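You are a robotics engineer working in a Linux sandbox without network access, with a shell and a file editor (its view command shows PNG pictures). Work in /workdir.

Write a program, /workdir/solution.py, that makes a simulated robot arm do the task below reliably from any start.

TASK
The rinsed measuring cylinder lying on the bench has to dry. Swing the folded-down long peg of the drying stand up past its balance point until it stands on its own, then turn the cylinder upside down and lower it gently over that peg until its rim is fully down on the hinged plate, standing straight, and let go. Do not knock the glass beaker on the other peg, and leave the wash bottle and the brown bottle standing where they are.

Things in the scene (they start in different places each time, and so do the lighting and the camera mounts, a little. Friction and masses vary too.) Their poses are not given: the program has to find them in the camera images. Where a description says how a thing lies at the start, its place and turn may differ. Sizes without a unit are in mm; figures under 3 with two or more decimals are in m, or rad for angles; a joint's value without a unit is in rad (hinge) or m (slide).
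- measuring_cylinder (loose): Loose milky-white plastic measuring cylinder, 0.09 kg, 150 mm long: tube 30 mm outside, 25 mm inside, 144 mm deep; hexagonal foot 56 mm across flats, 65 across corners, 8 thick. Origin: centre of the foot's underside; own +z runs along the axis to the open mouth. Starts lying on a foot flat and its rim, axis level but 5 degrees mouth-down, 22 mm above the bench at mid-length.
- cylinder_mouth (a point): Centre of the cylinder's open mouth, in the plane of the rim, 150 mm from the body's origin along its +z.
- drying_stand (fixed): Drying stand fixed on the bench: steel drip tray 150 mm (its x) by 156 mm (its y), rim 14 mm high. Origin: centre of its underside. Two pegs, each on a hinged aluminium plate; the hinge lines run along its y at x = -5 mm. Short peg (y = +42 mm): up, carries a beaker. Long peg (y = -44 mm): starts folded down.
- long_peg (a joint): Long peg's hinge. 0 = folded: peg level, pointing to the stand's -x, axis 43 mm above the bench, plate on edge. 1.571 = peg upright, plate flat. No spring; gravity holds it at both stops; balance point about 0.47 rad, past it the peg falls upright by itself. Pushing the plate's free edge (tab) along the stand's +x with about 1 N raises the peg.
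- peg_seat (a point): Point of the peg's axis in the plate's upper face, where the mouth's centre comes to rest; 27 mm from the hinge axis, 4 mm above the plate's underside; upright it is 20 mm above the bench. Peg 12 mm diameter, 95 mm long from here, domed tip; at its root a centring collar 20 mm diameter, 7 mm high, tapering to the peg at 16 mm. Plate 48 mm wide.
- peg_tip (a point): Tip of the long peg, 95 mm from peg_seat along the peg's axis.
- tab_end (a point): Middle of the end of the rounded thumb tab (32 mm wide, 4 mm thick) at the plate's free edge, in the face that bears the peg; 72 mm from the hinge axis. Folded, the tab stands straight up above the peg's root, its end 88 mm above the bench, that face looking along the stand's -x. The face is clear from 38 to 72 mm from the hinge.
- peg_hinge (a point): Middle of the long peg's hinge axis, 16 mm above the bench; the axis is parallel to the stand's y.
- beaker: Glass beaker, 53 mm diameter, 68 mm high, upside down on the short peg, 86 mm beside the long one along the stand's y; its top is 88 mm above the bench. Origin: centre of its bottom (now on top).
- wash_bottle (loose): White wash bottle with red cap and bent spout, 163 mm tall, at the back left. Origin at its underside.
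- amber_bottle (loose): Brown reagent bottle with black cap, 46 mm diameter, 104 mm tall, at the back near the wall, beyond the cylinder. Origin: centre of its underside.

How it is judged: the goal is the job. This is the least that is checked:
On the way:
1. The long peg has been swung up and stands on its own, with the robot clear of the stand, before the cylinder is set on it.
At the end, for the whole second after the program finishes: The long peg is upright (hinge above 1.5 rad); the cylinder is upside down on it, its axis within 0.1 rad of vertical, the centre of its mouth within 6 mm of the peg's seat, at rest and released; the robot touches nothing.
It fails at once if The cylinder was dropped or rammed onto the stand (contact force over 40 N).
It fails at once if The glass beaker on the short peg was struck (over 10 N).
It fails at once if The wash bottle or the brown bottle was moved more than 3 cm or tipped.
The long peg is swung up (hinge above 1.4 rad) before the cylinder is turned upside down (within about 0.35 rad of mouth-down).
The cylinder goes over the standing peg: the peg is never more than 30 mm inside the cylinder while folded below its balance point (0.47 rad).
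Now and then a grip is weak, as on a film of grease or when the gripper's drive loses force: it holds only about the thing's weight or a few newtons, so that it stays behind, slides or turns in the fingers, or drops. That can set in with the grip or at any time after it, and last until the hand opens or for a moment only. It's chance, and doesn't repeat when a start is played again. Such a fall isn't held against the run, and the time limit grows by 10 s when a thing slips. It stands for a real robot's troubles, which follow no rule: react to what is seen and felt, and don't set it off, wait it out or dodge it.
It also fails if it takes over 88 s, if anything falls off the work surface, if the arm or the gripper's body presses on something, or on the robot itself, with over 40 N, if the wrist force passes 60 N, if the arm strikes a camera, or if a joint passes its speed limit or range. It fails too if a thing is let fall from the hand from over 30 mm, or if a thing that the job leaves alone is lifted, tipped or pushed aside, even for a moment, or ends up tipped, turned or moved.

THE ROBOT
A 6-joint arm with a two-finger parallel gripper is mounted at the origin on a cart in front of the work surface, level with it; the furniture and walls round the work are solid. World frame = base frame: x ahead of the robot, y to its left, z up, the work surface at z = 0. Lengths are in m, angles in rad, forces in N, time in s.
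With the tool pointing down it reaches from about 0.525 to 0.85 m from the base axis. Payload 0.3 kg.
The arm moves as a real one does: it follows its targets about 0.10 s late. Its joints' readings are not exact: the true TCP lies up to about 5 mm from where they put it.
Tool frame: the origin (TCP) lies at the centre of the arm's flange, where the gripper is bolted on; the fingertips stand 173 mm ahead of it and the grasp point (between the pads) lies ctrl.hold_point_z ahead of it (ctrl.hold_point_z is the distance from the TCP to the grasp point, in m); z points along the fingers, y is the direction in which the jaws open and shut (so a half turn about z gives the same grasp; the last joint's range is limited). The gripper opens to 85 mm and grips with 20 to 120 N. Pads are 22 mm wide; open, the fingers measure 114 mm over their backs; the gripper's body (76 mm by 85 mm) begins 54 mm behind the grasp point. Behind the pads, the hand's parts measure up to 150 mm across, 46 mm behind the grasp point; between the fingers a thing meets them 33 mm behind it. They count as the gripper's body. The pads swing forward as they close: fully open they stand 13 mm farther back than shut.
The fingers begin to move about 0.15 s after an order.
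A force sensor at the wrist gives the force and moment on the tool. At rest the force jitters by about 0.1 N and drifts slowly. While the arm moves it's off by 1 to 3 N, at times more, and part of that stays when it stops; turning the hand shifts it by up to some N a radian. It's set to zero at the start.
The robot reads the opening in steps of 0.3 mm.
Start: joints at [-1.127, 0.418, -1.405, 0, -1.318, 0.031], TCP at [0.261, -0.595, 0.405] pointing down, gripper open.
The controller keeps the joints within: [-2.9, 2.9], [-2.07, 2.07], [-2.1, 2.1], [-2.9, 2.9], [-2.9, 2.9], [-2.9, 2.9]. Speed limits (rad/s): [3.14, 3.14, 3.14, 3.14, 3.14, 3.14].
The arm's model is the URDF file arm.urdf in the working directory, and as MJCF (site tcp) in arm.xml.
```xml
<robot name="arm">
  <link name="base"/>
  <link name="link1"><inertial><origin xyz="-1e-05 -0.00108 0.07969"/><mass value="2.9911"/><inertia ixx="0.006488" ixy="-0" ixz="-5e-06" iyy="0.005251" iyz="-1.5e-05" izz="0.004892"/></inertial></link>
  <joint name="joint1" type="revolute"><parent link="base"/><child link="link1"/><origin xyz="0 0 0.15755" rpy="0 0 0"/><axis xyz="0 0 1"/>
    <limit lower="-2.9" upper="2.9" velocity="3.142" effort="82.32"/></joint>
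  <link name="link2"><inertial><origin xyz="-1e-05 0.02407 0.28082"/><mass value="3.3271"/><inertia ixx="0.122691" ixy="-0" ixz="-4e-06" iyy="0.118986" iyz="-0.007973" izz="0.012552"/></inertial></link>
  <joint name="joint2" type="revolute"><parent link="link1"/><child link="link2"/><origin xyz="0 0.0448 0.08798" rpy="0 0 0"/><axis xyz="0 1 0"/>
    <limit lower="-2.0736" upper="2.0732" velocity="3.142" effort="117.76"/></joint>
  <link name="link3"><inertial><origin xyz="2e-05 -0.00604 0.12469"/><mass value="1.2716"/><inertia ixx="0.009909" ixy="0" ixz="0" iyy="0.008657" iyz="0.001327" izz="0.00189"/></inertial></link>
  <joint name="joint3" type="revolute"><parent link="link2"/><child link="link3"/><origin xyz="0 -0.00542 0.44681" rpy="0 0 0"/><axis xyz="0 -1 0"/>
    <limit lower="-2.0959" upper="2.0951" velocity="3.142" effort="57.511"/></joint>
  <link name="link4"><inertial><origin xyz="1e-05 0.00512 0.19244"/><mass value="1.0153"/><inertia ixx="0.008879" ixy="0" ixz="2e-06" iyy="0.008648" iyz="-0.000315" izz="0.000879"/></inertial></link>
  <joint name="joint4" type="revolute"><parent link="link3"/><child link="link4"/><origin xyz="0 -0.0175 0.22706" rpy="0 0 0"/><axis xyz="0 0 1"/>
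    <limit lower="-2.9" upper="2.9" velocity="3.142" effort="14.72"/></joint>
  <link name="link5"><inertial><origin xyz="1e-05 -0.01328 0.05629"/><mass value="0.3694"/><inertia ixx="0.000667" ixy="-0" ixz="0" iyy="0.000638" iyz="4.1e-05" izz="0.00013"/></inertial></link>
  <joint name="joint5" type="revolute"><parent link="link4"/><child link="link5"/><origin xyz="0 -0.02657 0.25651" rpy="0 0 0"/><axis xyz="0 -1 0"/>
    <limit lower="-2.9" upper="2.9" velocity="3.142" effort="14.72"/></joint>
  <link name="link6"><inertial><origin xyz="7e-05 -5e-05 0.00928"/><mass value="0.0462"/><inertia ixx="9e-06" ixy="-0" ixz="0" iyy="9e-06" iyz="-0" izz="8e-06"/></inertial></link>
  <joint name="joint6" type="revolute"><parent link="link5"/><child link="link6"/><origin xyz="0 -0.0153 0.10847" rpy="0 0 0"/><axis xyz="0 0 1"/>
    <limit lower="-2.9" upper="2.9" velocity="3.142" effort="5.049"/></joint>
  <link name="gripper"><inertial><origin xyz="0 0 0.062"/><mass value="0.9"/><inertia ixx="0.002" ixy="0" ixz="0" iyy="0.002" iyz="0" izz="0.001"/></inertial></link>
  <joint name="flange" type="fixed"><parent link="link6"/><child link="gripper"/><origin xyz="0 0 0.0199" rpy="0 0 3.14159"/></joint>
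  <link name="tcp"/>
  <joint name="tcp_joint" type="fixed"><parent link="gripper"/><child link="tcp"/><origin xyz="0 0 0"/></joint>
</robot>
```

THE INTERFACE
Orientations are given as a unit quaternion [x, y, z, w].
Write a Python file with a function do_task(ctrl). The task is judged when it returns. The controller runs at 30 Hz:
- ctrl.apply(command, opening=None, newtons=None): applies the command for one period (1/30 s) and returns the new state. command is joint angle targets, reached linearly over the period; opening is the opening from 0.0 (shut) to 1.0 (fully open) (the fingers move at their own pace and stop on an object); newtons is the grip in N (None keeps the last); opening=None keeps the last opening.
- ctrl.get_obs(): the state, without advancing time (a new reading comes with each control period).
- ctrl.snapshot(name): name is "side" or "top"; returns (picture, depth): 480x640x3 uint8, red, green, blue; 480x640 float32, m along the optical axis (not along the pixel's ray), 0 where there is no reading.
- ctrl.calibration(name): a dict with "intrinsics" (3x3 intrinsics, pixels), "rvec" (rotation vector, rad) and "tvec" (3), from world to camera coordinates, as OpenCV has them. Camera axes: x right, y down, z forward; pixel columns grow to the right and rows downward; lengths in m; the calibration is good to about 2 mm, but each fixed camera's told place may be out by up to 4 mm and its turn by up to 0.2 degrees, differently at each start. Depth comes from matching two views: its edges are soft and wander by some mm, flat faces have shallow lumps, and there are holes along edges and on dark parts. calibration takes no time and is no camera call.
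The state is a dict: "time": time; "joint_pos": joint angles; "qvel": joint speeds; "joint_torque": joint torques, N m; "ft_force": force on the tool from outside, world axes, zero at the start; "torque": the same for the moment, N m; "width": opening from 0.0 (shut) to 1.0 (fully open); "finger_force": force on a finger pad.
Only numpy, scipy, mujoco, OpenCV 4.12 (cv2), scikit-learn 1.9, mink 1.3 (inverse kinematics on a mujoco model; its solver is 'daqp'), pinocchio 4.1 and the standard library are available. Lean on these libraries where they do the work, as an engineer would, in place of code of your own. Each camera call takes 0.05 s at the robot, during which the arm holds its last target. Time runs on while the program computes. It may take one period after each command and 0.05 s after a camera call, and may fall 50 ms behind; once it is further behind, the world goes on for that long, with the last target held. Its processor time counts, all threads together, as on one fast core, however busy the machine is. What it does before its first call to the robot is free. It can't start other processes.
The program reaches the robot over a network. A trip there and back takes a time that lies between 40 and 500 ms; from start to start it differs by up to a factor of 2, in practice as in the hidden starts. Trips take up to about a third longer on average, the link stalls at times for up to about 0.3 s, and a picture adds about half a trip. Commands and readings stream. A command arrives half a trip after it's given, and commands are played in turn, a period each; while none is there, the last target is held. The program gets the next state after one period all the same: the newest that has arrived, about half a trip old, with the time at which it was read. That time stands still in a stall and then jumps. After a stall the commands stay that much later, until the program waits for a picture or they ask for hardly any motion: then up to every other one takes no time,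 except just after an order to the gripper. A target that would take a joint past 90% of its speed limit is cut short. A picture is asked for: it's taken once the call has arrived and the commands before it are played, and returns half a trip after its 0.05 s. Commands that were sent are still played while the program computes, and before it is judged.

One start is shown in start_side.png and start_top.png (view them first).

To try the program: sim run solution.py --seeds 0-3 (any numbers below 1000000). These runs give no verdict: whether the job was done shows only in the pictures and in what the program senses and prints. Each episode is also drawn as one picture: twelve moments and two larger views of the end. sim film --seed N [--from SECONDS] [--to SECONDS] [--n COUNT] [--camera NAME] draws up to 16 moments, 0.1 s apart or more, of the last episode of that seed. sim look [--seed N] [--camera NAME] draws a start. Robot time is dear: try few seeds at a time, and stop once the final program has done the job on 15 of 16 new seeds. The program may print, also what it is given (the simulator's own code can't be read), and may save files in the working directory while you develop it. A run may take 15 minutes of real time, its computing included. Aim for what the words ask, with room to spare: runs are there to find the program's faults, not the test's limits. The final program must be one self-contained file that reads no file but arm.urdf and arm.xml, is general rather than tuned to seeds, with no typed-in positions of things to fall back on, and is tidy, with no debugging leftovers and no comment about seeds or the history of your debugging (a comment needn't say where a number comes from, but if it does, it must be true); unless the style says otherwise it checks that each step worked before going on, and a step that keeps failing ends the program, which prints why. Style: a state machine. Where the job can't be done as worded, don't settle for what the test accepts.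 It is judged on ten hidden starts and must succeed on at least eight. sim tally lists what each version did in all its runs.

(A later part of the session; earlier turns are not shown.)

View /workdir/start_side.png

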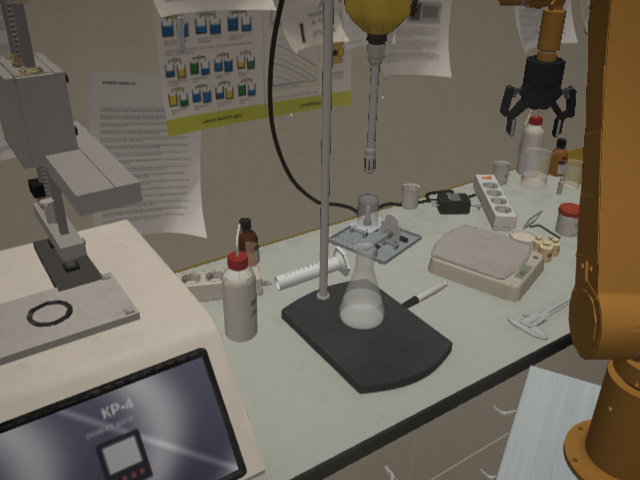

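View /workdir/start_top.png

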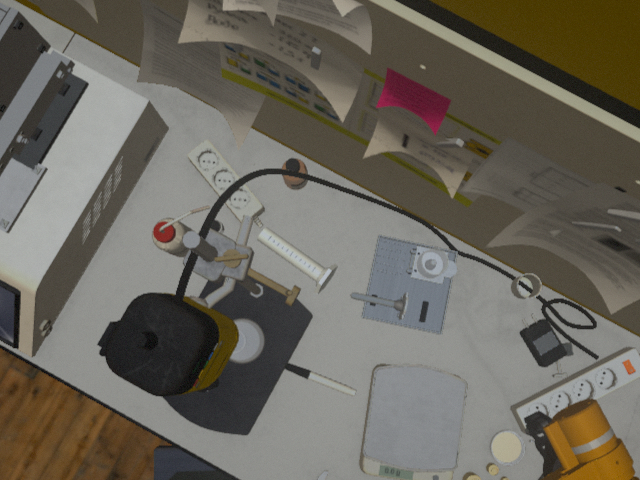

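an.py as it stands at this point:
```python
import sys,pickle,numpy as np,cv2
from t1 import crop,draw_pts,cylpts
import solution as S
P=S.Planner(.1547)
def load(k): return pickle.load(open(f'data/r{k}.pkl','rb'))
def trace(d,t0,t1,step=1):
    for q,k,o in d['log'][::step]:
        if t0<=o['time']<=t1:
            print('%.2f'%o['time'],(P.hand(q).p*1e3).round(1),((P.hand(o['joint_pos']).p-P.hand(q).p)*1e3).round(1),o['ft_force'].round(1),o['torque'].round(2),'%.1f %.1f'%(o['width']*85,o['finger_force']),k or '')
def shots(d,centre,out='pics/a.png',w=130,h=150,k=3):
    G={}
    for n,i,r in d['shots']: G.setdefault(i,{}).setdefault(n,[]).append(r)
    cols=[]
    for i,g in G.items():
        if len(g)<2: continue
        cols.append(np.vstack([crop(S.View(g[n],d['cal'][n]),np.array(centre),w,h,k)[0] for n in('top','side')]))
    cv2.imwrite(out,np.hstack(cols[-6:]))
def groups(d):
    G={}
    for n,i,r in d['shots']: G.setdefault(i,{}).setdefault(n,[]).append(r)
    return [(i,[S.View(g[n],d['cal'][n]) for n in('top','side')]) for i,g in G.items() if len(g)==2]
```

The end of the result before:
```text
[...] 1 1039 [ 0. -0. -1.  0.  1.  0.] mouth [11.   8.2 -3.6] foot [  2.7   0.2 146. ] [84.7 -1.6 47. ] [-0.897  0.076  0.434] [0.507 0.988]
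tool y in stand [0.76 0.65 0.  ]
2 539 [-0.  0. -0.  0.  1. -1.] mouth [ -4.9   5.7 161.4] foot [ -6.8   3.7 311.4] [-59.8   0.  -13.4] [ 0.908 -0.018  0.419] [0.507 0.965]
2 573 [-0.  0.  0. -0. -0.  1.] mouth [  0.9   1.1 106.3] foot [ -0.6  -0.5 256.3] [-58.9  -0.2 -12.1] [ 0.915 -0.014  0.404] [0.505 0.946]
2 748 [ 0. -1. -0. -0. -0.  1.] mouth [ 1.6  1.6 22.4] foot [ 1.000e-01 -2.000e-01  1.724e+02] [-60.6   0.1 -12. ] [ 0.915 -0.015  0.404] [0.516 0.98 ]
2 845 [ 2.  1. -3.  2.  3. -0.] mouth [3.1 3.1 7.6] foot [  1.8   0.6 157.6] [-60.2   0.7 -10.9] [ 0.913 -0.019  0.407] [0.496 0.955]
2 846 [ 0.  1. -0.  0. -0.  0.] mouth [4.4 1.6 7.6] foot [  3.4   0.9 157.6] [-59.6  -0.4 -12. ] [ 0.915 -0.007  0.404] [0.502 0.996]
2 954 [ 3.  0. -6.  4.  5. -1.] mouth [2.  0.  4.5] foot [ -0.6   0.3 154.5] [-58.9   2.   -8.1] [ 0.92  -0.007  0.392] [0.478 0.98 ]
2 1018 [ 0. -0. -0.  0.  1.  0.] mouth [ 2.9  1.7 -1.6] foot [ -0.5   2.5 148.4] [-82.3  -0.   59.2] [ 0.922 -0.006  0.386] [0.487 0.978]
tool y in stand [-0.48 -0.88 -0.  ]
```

```bash
cd /workdir; cat > t8.py <<'E'
from an import *
import mujoco
np.set_printoptions(suppress=True,linewidth=200)
d=load(int(sys.argv[1]));t0,t1=map(float,sys.argv[2:4]);m,D=P.model,mujoco.MjData(P.model);o0=None
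for q,k,o in d['log'][::4]:
    if t0<o['time']<t1:
        D.qpos[:]=o['joint_pos'];mujoco.mj_forward(m,D);jp,jr=np.zeros((2,3,6));mujoco.mj_jacSite(m,D,jp,jr,0)
        if o0 is None:o0=o;q0=q;b=o['joint_torque']-D.qfrc_bias
        ext=jp.T@(o['ft_force']-o0['ft_force'])+jr.T@(o['torque']-o0['torque'])
        print('%.2f'%o['time'],((q-q0)*1e3).round(0),((o['joint_pos']-q)*1e3).round(0),(o['joint_torque']-D.qfrc_bias).round(1),(-ext).round(1))
E
python t8.py 2 31.9 41.5; echo; python t8.py 1 33 38.5
```

```text
31.98 [0. 0. 0. 0. 0. 0.] [-1.  0. -0.  0. -0. -0.] [-4.2  5.3 -3.4  1.2  1.  -0.3] [-0. -0. -0. -0. -0. -0.]
32.11 [ 1. -0. -0.  0.  0. -0.] [-1.  1.  0. -0. -1.  0.] [-3.8  4.8 -3.3  1.2  1.  -0.3] [ 0.   0.1 -0.  -0.  -0.   0. ]
32.24 [ 1. -1. -1.  1.  1. -0.] [-2.  1.  1. -1. -1.  0.] [-2.5  4.  -3.7  1.4  1.2 -0.3] [ 0.1  0.  -0.   0.  -0.  -0. ]
32.38 [ 2. -0. -1.  1.  1. -0.] [-2.  0.  1. -0. -0.  0.] [-0.7  2.9 -4.4  1.1  0.9 -0.2] [-0.   0.1 -0.1 -0.   0.  -0. ]
32.48 [ 2.  2. -1.  2.  2. -2.] [-2. -1.  1. -1. -1.  2.] [ 0.5  3.1 -4.7  1.2  1.  -0.3] [ 0.1  0.1 -0.1  0.   0.  -0. ]
32.64 [ 2.  3. -1.  2.  2. -3.] [-2. -2. -0. -1. -1.  2.] [ 2.2  5.8 -3.5  1.5  1.1 -0.4] [ 0.2 -0.1  0.1  0.1 -0.  -0. ]
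32.77 [ 2.  5. -1.  3.  3. -5.] [-2. -4. -0. -0. -1.  2.] [ 3.6  8.6 -3.5  1.3  1.1 -0.4] [ 0.2  0.3 -0.2 -0.   0.  -0. ]
32.91 [ 2.  6. -1.  3.  3. -7.] [-2. -4. -0. -1. -1.  2.] [ 5.2  7.6 -3.5  1.4  0.9 -0.2] [ 0.4 -0.   0.   0.1 -0.  -0. ]
33.04 [ 2.  8. -1.  3.  4. -9.] [-1. -3. -0. -1. -1.  2.] [ 4.1  7.4 -3.2  1.4  1.  -0.3] [ 0.2  0.3 -0.1  0.   0.  -0. ]
33.17 [  2.  10.  -1.   4.   5. -10.] [-0. -3. -0. -0. -1.  2.] [ 4.1  7.4 -3.   1.3  1.  -0.3] [ 0.3  0.  -0.   0.  -0.   0. ]
33.31 [  2.  12.  -1.   4.   5. -12.] [ 0. -2. -0. -1. -1.  2.] [ 4.1  7.4 -2.9  1.3  1.  -0.4] [ 0.3 -0.  -0.   0.  -0.   0. ]
33.44 [  1.  14.  -1.   5.   6. -14.] [ 0. -2. -1. -1. -1.  2.] [ 4.   7.5 -2.5  1.2  1.1 -0.3] [ 0.1  0.1 -0.1  0.  -0.   0. ]
33.58 [  1.  15.  -1.   5.   6. -16.] [ 0. -3. -1. -0. -1.  2.] [ 3.9  7.6 -2.2  1.2  0.9 -0.3] [ 0.5  0.3 -0.2 -0.  -0.   0. ]
33.71 [  1.  17.  -1.   6.   7. -17.] [ 0. -3. -1. -0. -0.  2.] [ 3.8  8.1 -2.2  1.2  0.8 -0.3] [ 1.   0.9 -0.9 -0.2 -0.2  0.1]
33.84 [  1.  19.  -0.   6.   7. -19.] [ 0. -3. -1.  0.  0.  2.] [ 3.7  8.6 -1.8  1.   0.8 -0.2] [ 1.5  1.2 -1.3 -0.2 -0.3  0.1]
33.97 [  0.  20.   0.   6.   7. -20.] [ 1. -3. -2.  1.  1.  1.] [ 3.   9.  -1.4  0.9  0.6 -0.2] [ 2.   1.7 -2.1 -0.4 -0.5  0.2]
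34.11 [ -0.  22.   1.   5.   6. -20.] [ 2. -3. -3.  1.  1.  0.] [ 1.7 10.  -0.2  0.7  0.4  0. ] [ 2.5  2.8 -3.  -0.7 -0.6  0.3]
34.24 [ -1.  23.   3.   5.   6. -21.] [ 2. -3. -4.  2.  1. -0.] [ 0.6 10.7  1.3  0.4  0.2  0.1] [ 3.6  3.7 -4.1 -0.9 -0.9  0.4]
34.38 [ -1.  24.   4.   5.   6. -21.] [ 3. -2. -4.  2.  2. -1.] [-0.1 10.6  1.   0.4  0.1  0.1] [ 3.7  3.5 -3.6 -0.7 -0.8  0.3]
34.47 [ -2.  25.   5.   4.   5. -21.] [ 3. -2. -4.  2.  2. -1.] [-0.6 10.5  1.1  0.2 -0.   0.1] [ 3.5  3.3 -3.4 -0.6 -0.7  0.3]
34.64 [ -2.  26.   5.   4.   5. -21.] [ 4. -2. -4.  2.  3. -0.] [-1.  10.4  1.1 -0.  -0.2 -0.1] [ 3.6  3.2 -3.2 -0.5 -0.7  0.3]
34.77 [ -3.  26.   6.   4.   4. -21.] [ 5. -2. -4.  3.  3. -0.] [-1.8 10.5  1.4 -0.1 -0.3 -0.1] [ 3.6  3.2 -3.1 -0.5 -0.6  0.3]
34.90 [ -3.  27.   6.   3.   4. -21.] [ 4. -2. -4.  3.  3. -0.] [-1.3 10.3  1.9 -0.3 -0.5 -0.1] [ 3.4  2.8 -2.8 -0.4 -0.6  0.2]
35.04 [ -3.  27.   6.   3.   4. -21.] [ 3. -0. -3.  3.  3. -0.] [-2.1  8.7  2.9 -1.1 -1.4 -0. ] [ 2.2  1.6 -1.6 -0.2 -0.3  0.1]
35.17 [ -3.  27.   6.   3.   4. -21.] [ 2.  1. -3.  2.  3. -0.] [-2.8  8.3  3.4 -1.1 -1.7 -0.1] [ 1.5  0.7 -1.  -0.1 -0.4  0.1]
37.09 [ -3.  25.   6.   4.   4. -20.] [-0.  2.  1.  0. -0. -1.] [-4.  -0.   4.5 -0.9 -1.4 -0.1] [-0. -0. -0. -0. -0. -0.]
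37.23 [ -2.  21.   4.   4.   4. -17.] [-2.  7.  3. -0. -1. -4.] [-2.9 -5.   3.7 -0.9 -1.3  0.1] [-0.  0. -0. -0. -0.  0.]
37.36 [  0.  15.   1.   4.   5. -14.] [-4. 11.  5. -1. -1. -5.] [ -0.1 -10.4   1.3  -0.8  -1.2   0.3] [-0.2  0.1  0.1  0.   0.   0. ]
37.49 [  2.  10.  -1.   4.   5. -11.] [-5.  9.  7. -1. -1. -4.] [ 3.8 -8.9 -2.2 -0.7 -0.8  0.3] [ 0.1 -0.1 -0.1 -0.  -0.1 -0. ]
37.62 [  2.   9.  -2.   4.   5. -10.] [-5.  4.  7. -1. -1. -2.] [ 4.3 -7.6 -4.5 -0.4 -0.6  0.2] [ 0.2  0.5 -0.5 -0.1 -0.  -0. ]
37.76 [  2.  11.  -2.   5.   5. -12.] [-2. -1.  3. -1. -2.  1.] [ 3.9 -7.6 -3.7 -0.1 -0.3  0.3] [-0.1  0.  -0.1 -0.  -0.  -0. ]
37.89 [  2.  12.  -2.   5.   6. -13.] [-1. -3.  1. -2. -2.  3.] [ 3.9 -4.3 -3.6  0.2  0.2  0.1] [ 0.3  0.2 -0.2 -0.  -0.  -0. ]
38.02 [  2.  14.  -1.   6.   6. -15.] [-0. -5.  1. -2. -3.  4.] [ 4.   0.7 -3.8  0.6  0.7 -0.4] [ 0.3  0.2 -0.2 -0.  -0.   0. ]
38.16 [  2.  16.  -1.   6.   7. -17.] [ 0. -7.  0. -3. -3.  3.] [ 4.   7.1 -3.7  1.2  1.1 -0.3] [ 0.1  0.  -0.1 -0.  -0.   0. ]
38.29 [  2.  18.  -1.   7.   8. -18.] [ 0. -7.  0. -2. -2.  3.] [ 4.1  8.1 -3.9  1.2  0.9 -0.4] [ 0.6  0.  -0.1  0.  -0.  -0. ]
38.42 [  2.  20.  -1.   7.   8. -20.] [ 0. -5.  0. -1. -1.  2.] [ 3.9  7.9 -3.8  1.1  0.9 -0.2] [ 1.   0.8 -0.9 -0.1 -0.2  0.1]
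38.56 [  2.  21.  -1.   7.   8. -22.] [ 0. -4. -0. -0.  0.  1.] [ 4.   9.  -4.   1.1  0.7 -0.1] [ 1.9  1.8 -1.6 -0.3 -0.3  0.1]
38.69 [  1.  23.  -0.   7.   8. -22.] [ 1. -3. -1.  1.  1.  0.] [ 2.7  9.9 -3.5  0.8  0.4 -0.1] [ 3.   2.8 -2.7 -0.5 -0.6  0.2]
38.83 [  0.  24.   1.   6.   7. -23.] [ 2. -2. -2.  1.  1. -0.] [ 1.6 10.8 -2.7  0.6  0.3  0.1] [ 3.9  3.8 -3.7 -0.7 -0.8  0.3]
38.96 [ -0.  24.   2.   6.   7. -23.] [ 3. -2. -2.  2.  2. -1.] [ 0.9  9.3 -2.2  0.5  0.   0.1] [ 3.9  2.6 -3.1 -0.3 -1.1  0.3]
39.09 [ -1.  25.   2.   6.   6. -23.] [ 3. -2. -3.  2.  3. -1.] [-0.1 11.1 -1.5  0.2 -0.3  0. ] [ 4.   3.8 -3.9 -0.8 -0.9  0.4]
39.22 [ -2.  26.   3.   5.   6. -23.] [ 4. -2. -4.  3.  3. -1.] [-0.7 10.7 -0.7  0.1 -0.3 -0. ] [ 4.1  3.9 -3.7 -0.7 -0.7  0.3]
39.36 [ -2.  27.   4.   5.   5. -23.] [ 4. -2. -5.  3.  4. -1.] [-0.3 11.3  0.1 -0.2 -0.6 -0.1] [ 4.2  4.1 -4.1 -0.8 -0.8  0.3]
39.49 [ -3.  27.   5.   4.   5. -23.] [ 4. -2. -6.  4.  4. -1.] [-0.6 11.   0.7 -0.3 -0.9  0. ] [ 3.9  3.7 -3.9 -0.8 -0.8  0.4]
39.62 [ -4.  28.   6.   4.   4. -23.] [ 4. -2. -7.  4.  5. -1.] [-0.8 10.9  1.5 -0.5 -1.  -0. ] [ 3.8  3.6 -3.9 -0.8 -0.8  0.4]
39.76 [ -4.  28.   6.   4.   4. -23.] [ 4. -1. -6.  4.  5. -1.] [-0.9  9.6  1.3 -0.7 -1.1  0.1] [ 3.8  1.3 -2.5 -0.1 -1.5  0.3]
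39.89 [ -4.  28.   6.   4.   4. -23.] [ 4.  0. -6.  4.  5. -1.] [-0.5  8.6  1.3 -0.6 -1.2  0. ] [ 4.   1.3 -2.8 -0.2 -1.8  0.4]
40.02 [ -4.  28.   6.   4.   4. -23.] [ 3.  0. -6.  4.  5. -1.] [-0.5  8.7  1.4 -0.6 -1.1  0.1] [ 4.1  1.4 -2.9 -0.2 -1.7  0.4]
40.16 [ -4.  28.   6.   4.   4. -23.] [ 3.  0. -6.  4.  5. -1.] [-0.5  8.7  1.4 -0.7 -1.1  0. ] [ 4.1  1.4 -2.9 -0.2 -1.8  0.4]
40.29 [ -4.  28.   6.   4.   4. -23.] [ 3.  0. -6.  4.  5. -1.] [-0.5  8.8  1.3 -0.8 -1.   0. ] [ 4.1  1.3 -2.9 -0.2 -1.7  0.4]
40.38 [ -4.  28.   6.   4.   4. -23.] [ 3.  0. -6.  4.  5. -1.] [-0.5  8.7  1.3 -0.6 -1.2  0.1] [ 4.   1.3 -2.9 -0.2 -1.7  0.4]
40.56 [ -4.  28.   6.   4.   4. -23.] [ 3.  0. -6.  4.  5. -1.] [-0.5  8.8  1.5 -0.7 -1.2  0.2] [ 4.1  1.3 -2.9 -0.2 -1.8  0.4]
41.48 [ -4.  28.   6.   4.   4. -23.] [ 3.  0. -6.  4.  5. -1.] [-0.5  8.8  1.4 -0.7 -1.2  0.1] [ 4.   1.3 -2.9 -0.2 -1.8  0.4]

33.11 [0. 0. 0. 0. 0. 0.] [ 0. -2.  0. -1. -2.  2.] [-3.9  7.5 -3.5  0.9  0.9 -0.3] [-0. -0. -0. -0. -0. -0.]
33.24 [-0.  2. -0.  0.  1. -2.] [ 0. -2.  0. -2. -2.  2.] [-3.9  7.6 -3.7  1.4  1.2 -0.2] [-0.1  0.3 -0.2 -0.1  0.1  0. ]
33.38 [-0.  3. -0.  1.  1. -3.] [ 0. -2.  0. -1. -1.  2.] [-4.   7.5 -3.7  1.2  1.  -0.3] [-0. -0. -0. -0. -0. -0.]
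33.51 [-0.  5. -0.  1.  2. -5.] [ 0. -3.  0. -1. -1.  3.] [-4.1  7.4 -3.9  1.3  1.  -0.3] [-0.1  0.   0.  -0.   0.  -0. ]
33.64 [-0.  7. -0.  2.  2. -7.] [ 0. -3.  0. -1. -1.  3.] [-4.1  7.5 -3.9  1.3  1.1 -0.3] [-0.1  0.2 -0.1 -0.   0.   0. ]
33.77 [-0.  9. -0.  2.  3. -9.] [ 0. -3.  0. -1. -1.  2.] [-4.2  7.5 -4.1  1.2  1.1 -0.4] [-0.3 -0.1  0.1 -0.   0.   0. ]
33.91 [ -0.  11.  -0.   3.   3. -10.] [ 0. -3.  0. -1. -1.  3.] [-4.5  7.5 -4.2  1.2  1.1 -0.3] [-0. -0.  0. -0.  0.  0.]
34.04 [ -0.  12.  -0.   3.   4. -12.] [ 0. -3.  0. -1. -1.  3.] [-4.6  7.5 -4.2  1.3  0.9 -0.3] [-0.1 -0.2 -0.  -0.  -0.  -0. ]
34.17 [ -0.  14.  -0.   4.   5. -14.] [ 0. -3.  0. -1. -1.  3.] [-4.8  7.5 -4.3  1.2  1.  -0.3] [-0.2 -0.   0.1 -0.   0.1 -0. ]
34.31 [ -0.  16.  -0.   4.   5. -16.] [ 0. -3.  0. -1. -1.  3.] [-4.9  7.6 -4.4  1.3  1.2 -0.3] [-0.2  0.2  0.2  0.   0.3 -0.1]
34.44 [ -0.  17.  -0.   5.   6. -17.] [ 0. -2. -0. -1. -1.  3.] [-5.2  7.6 -3.3  1.3  1.5 -0.4] [-0.4  0.3  0.3  0.1  0.4 -0.1]
34.58 [ -1.  19.  -0.   5.   6. -19.] [ 0. -2. -1. -1. -1.  3.] [-4.4  7.8 -3.2  1.2  1.7 -0.5] [-0.5  0.7  0.5  0.   0.8 -0.2]
34.71 [ -1.  19.  -2.   5.   6. -21.] [ 0. -1.  1. -1. -2.  3.] [-4.6  7.9 -2.9  1.4  2.  -0.6] [-0.6  0.7  0.7  0.1  1.  -0.2]
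34.84 [ -1.  19.  -3.   6.   7. -22.] [ 0. -1.  1. -1. -1.  3.] [-4.7  8.1 -2.9  1.4  2.1 -0.6] [-0.9  0.7  1.   0.1  1.2 -0.3]
34.98 [ -1.  19.  -4.   6.   7. -24.] [ 0. -0.  2. -1. -1.  3.] [-4.8  8.3 -2.8  1.5  2.1 -0.6] [-0.9  0.9  0.9  0.1  1.3 -0.3]
35.11 [ -2.  19.  -6.   6.   7. -25.] [ 0. -0.  2. -0. -1.  2.] [-4.7  8.2 -2.9  1.4  1.9 -0.7] [-0.9  0.8  0.9  0.1  1.2 -0.3]
35.24 [ -2.  20.  -7.   7.   8. -27.] [ 0. -0.  2. -0. -0.  2.] [-4.7  8.1 -2.9  1.3  1.9 -0.6] [-0.8  0.7  0.9  0.1  1.1 -0.2]
35.38 [ -2.  20.  -9.   7.   8. -28.] [ 0. -0.  2. -0. -0.  2.] [-4.6  7.9 -3.1  1.4  1.8 -0.5] [-0.8  0.5  0.8  0.1  0.9 -0.2]
35.51 [ -2.  20. -10.   7.   8. -30.] [ 0. -0.  2. -1.  1.  2.] [-4.4  7.1 -3.   1.5  1.3 -0.4] [-0.5 -0.   0.6  0.2  0.4 -0.1]
35.64 [ -2.  21. -10.   8.   9. -31.] [-0. -1.  1. -0.  1.  1.] [-4.2  7.5 -3.4  1.3  1.2 -0.5] [-0.4  0.   0.3  0.1  0.2 -0.1]
35.77 [ -2.  22. -10.   8.   9. -32.] [-0. -1.  1. -0.  1.  1.] [-4.1  7.5 -3.8  1.3  1.  -0.3] [-0.2  0.1  0.1  0.   0.1 -0. ]
35.91 [ -2.  23. -10.   8.   9. -33.] [-0. -1.  0. -0.  0.  1.] [-3.9  7.6 -3.8  1.3  1.  -0.2] [-0.1  0.2 -0.1 -0.   0.   0. ]
36.04 [ -2.  24. -10.   8.  10. -34.] [-0. -1.  0. -0.  0.  1.] [-3.8  7.5 -3.9  1.3  0.9 -0.2] [-0.1  0.2 -0.  -0.   0.1  0. ]
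36.17 [ -2.  24. -10.   9.  10. -35.] [-0. -1.  0. -0. -0.  1.] [-3.7  7.5 -3.8  1.2  1.  -0.3] [-0.1  0.1 -0.  -0.   0.   0. ]
36.31 [ -2.  25. -10.   9.  10. -36.] [-0. -1.  0. -0. -0.  1.] [-3.6  7.5 -3.8  1.2  1.1 -0.3] [-0.1  0.   0.  -0.   0.   0. ]
36.44 [ -2.  26. -10.   9.  10. -36.] [-0. -1. -0. -0. -1.  1.] [-3.4  7.5 -3.8  1.2  1.3 -0.4] [ 0.   0.1 -0.1 -0.   0.   0. ]
36.58 [ -2.  27. -10.   9.  11. -37.] [-0. -1. -0. -0. -0.  1.] [-3.5  7.5 -3.8  1.3  1.1 -0.3] [-0.2 -0.  -0.  -0.  -0.   0. ]
36.71 [ -2.  28. -10.  10.  11. -38.] [-0. -1. -0. -0. -0.  1.] [-3.3  7.4 -3.8  1.2  1.2 -0.2] [-0.2  0.1 -0.1 -0.  -0.  -0. ]
36.84 [ -2.  29. -10.  10.  11. -39.] [-0. -1. -0. -0. -1.  1.] [-3.2  7.5 -3.7  1.2  1.1 -0.2] [-0.1 -0.1 -0.  -0.  -0.   0. ]
36.98 [ -2.  30. -10.  10.  11. -40.] [-0. -1. -0. -0. -0.  1.] [-3.1  7.5 -3.6  1.3  1.  -0.2] [-0.   0.2 -0.2 -0.   0.  -0. ]
37.11 [ -3.  31. -10.  10.  12. -41.] [-0. -1. -0. -0. -0.  1.] [-3.1  7.8 -3.6  1.1  1.1 -0.3] [-0.1  0.6 -0.3 -0.2  0.2 -0. ]
37.24 [ -3.  31. -10.  10.  12. -41.] [-0. -2. -0.  0. -1.  1.] [-3.   9.  -3.5  0.9  1.3 -0.4] [-0.1  1.5 -0.7 -0.4  0.6 -0.1]
37.38 [ -3.  32. -10.  11.  12. -42.] [-0. -2. -0.  1. -1.  1.] [-3.  10.  -3.3  0.5  1.3 -0.4] [-0.2  2.6 -1.  -0.7  1.1 -0.1]
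37.51 [ -3.  32. -10.  10.  12. -42.] [ 0. -1.  0.  1. -1.  1.] [-2.9 10.9 -3.4  0.2  1.4 -0.4] [-0.1  3.6 -1.6 -1.   1.5 -0.1]
37.64 [ -3.  31. -10.  10.  12. -42.] [ 0. -1.  0.  2. -1.  0.] [-3.2 10.6 -3.5  0.2  1.6 -0.5] [-0.2  3.6 -1.5 -1.   1.5 -0.1]
37.77 [ -3.  31. -10.  10.  12. -41.] [ 0. -0.  1.  2. -0.  0.] [-3.4  9.8 -3.7  0.2  1.4 -0.3] [-0.2  3.6 -1.5 -1.   1.5 -0.1]
37.91 [ -3.  30. -11.  10.  11. -41.] [ 1.  0.  1.  2. -0. -0.] [-3.6  8.8 -3.9  0.2  1.4 -0.3] [-0.1  3.7 -1.5 -1.   1.5 -0.1]
```

```bash
cd /workdir; cat > t9.py <<'E'
from an import *
ims=[]
for k in map(int,sys.argv[1:]):
    d=load(k);G=groups(d);top,side=G[0][1];st,_=S.find_stand(top,S.HeightMap(top));sh,_=S.side_camera_shift(side,st);side.eye=side.eye+sh
    i,V=G[2]
    V[1].eye=side.eye;V[0].compare_with(top);V[1].compare_with(side)
    q,_,o=d['log'][i-1];h=P.hand(q);sg=np.sign(h.R[:,0]@[.6,.8,0]);b=np.radians(25);ax=np.array([sg*np.cos(b),0,np.sin(b)])
    g=S.Pose(np.array([0,0,.006])-.056*ax,S.frame(S.EY,ax)).carried_by(h)
    f=S.fit_cylinder(V,g,.056,[.015,.015,.02,.1,.1,.5]);print(k,f.pose.seen_from(h).p.round(4),f.pose.seen_from(h).z.round(3),f[1:])
    r=[]
    for v in V:
        im,o=crop(v,h.p,130,110,5);draw_pts(im,v,cylpts(v,f.pose),5,o,(255,0,0));r.append(im)
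    ims.append(np.hstack(r))
cv2.imwrite('pics/a.png',np.vstack(ims))
E
python t9.py 1 2
```

View /workdir/pics/a.png

```text
1 [ 0.0526  0.0026 -0.019 ] [-0.904  0.048  0.425] (np.float64(0.42295654693946), np.float64(0.6552582420544362))
2 [-0.0524 -0.0007 -0.0174] [0.907 0.023 0.421] (np.float64(0.4598309848148894), np.float64(0.6146866234011074))
```

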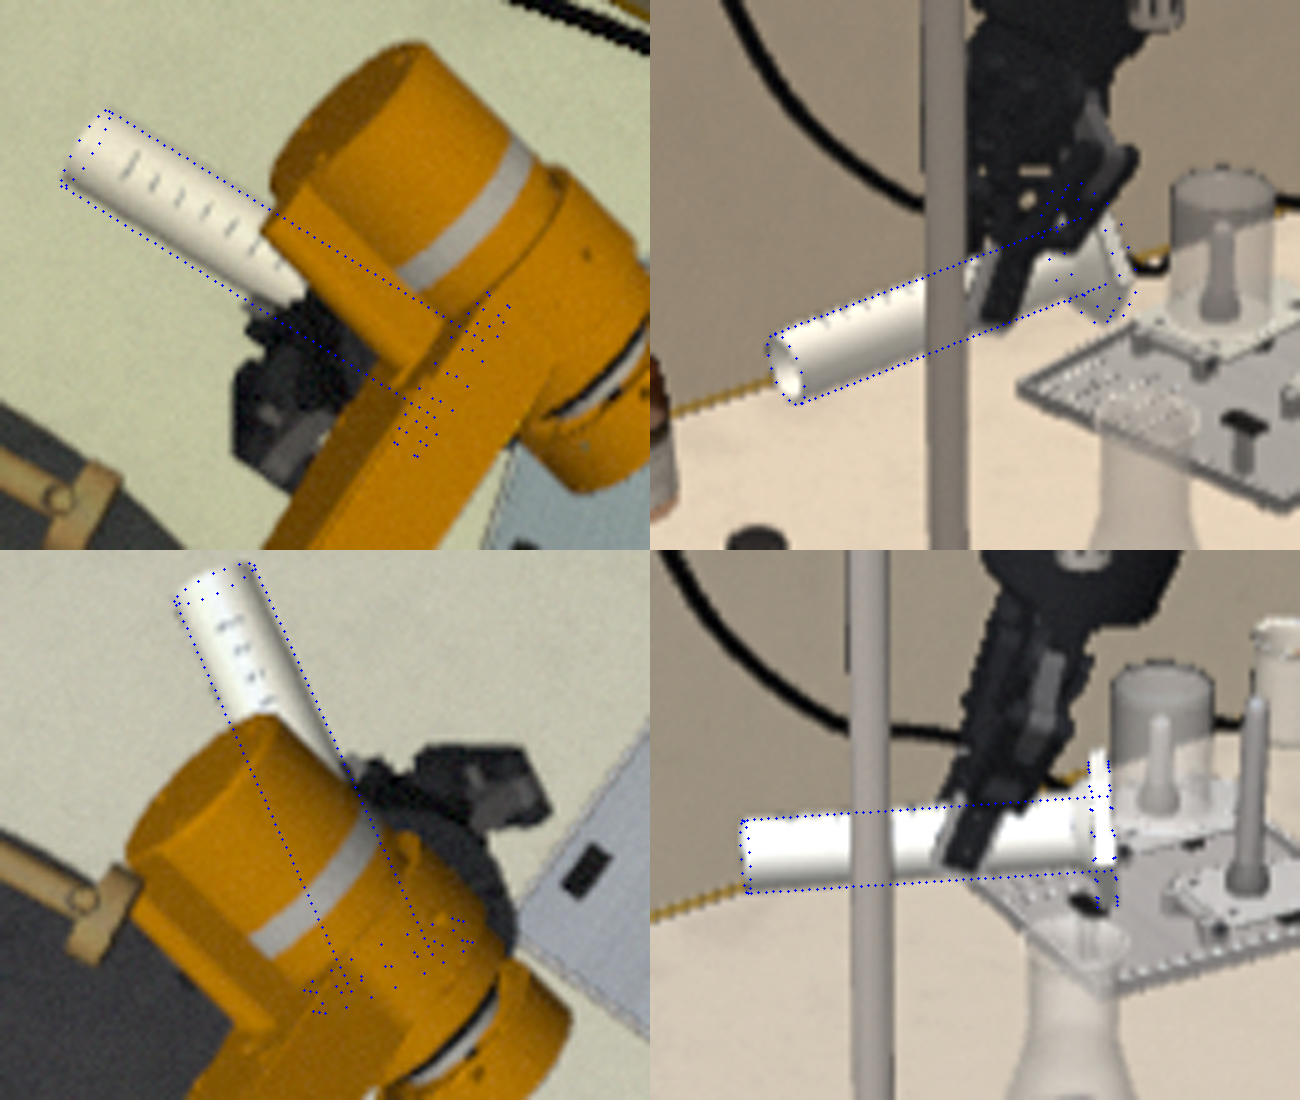

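```bash
cd /workdir; cat > t10.py <<'E'
from an import *
R=[]
for k in (1,2):
    d=load(k);G=groups(d);top,side=G[0][1];st,_=S.find_stand(top,S.HeightMap(top));sh,_=S.side_camera_shift(side,st);side.eye=side.eye+sh
    i,V=G[2];q=d['log'][i-1][0];r=[]
    for v in V:
        im=cv2.resize(v.colour.astype('u1')[...,::-1],None,fx=1.5,fy=1.5)
        for s in P.spheres(q,S.hand_spheres(.03)):
            uv,z=v.project(s[:3]);cv2.circle(im,tuple((uv*1.5).astype(int)),int(1.5*s[3]*v.K[0,0]/z),(0,255,0))
        r.append(im)
    R.append(np.hstack(r))
    # arm points in link frames
    v=V[0];pts=v.points(.03);P.hand(q);D=P.data
    for b,name in((4,'link4'),(5,'link5'),(3,'link3')):
        L=(pts-D.xpos[b])@D.xmat[b].reshape(3,3)
        for z0 in {4:(0,.06,.12,.18,.24),5:(-.04,0,.04,.08),3:(0,.08,.16)}[b]:
            m=(abs(L[:,2]-z0-.02)<.02)&(np.hypot(L[:,0],L[:,1])<.09)
            if m.sum()>20: print(k,name,z0,np.percentile(L[m,0],[1,99]).round(3),np.percentile(L[m,1],[1,99]).round(3))
    for i,V in G[1:3]:
        V[1].eye=side.eye;V[0].compare_with(top);V[1].compare_with(side)
        print('bare peg',S.fit_cylinder(V,S.Pose(st.world(S.SEAT)+.15*S.UP,S.frame(S.EY,-S.UP)),.15,[0.005, 0.005, 0.015, 0.08, 0.08, 0.53])[1:])
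cv2.imwrite('pics/a.png',np.vstack(R))
E
python t10.py
```

View /workdir/pics/a.png

```text
1 link4 0 [-0.027  0.018] [-0.023  0.027]
1 link4 0.06 [-0.016  0.006] [-0.006  0.019]
1 link4 0.12 [-0.016  0.019] [-0.009  0.018]
1 link4 0.18 [-0.021  0.019] [-0.007  0.064]
1 link4 0.24 [-0.03   0.029] [-0.048  0.069]
1 link5 -0.04 [-0.014  0.066] [-0.016  0.088]
1 link5 0 [-0.024  0.073] [-0.033  0.073]
1 link3 0.08 [-0.031  0.004] [-0.015  0.014]
1 link3 0.16 [-0.034 -0.004] [-0.039  0.014]
bare peg (np.float64(0.2658620447344563), np.float64(0.4542192277588323))
bare peg (np.float64(0.25898488028842964), np.float64(0.3620225414185829))
2 link4 0 [-0.03   0.008] [-0.019  0.03 ]
2 link4 0.06 [-0.019  0.006] [-0.007  0.019]
2 link4 0.12 [-0.019  0.017] [-0.007  0.022]
2 link4 0.18 [-0.023  0.015] [-0.015  0.064]
2 link4 0.24 [-0.034  0.011] [-0.045  0.07 ]
2 link5 -0.04 [-0.029  0.031] [-0.017  0.088]
2 link5 0 [-0.031  0.037] [-0.033  0.088]
2 link3 0.16 [-0.039 -0.015] [-0.035  0.012]
bare peg (np.float64(0.28204478137070793), np.float64(0.40524714381126403))
bare peg (np.float64(0.28267364587862076), np.float64(0.3910063581995077))
```

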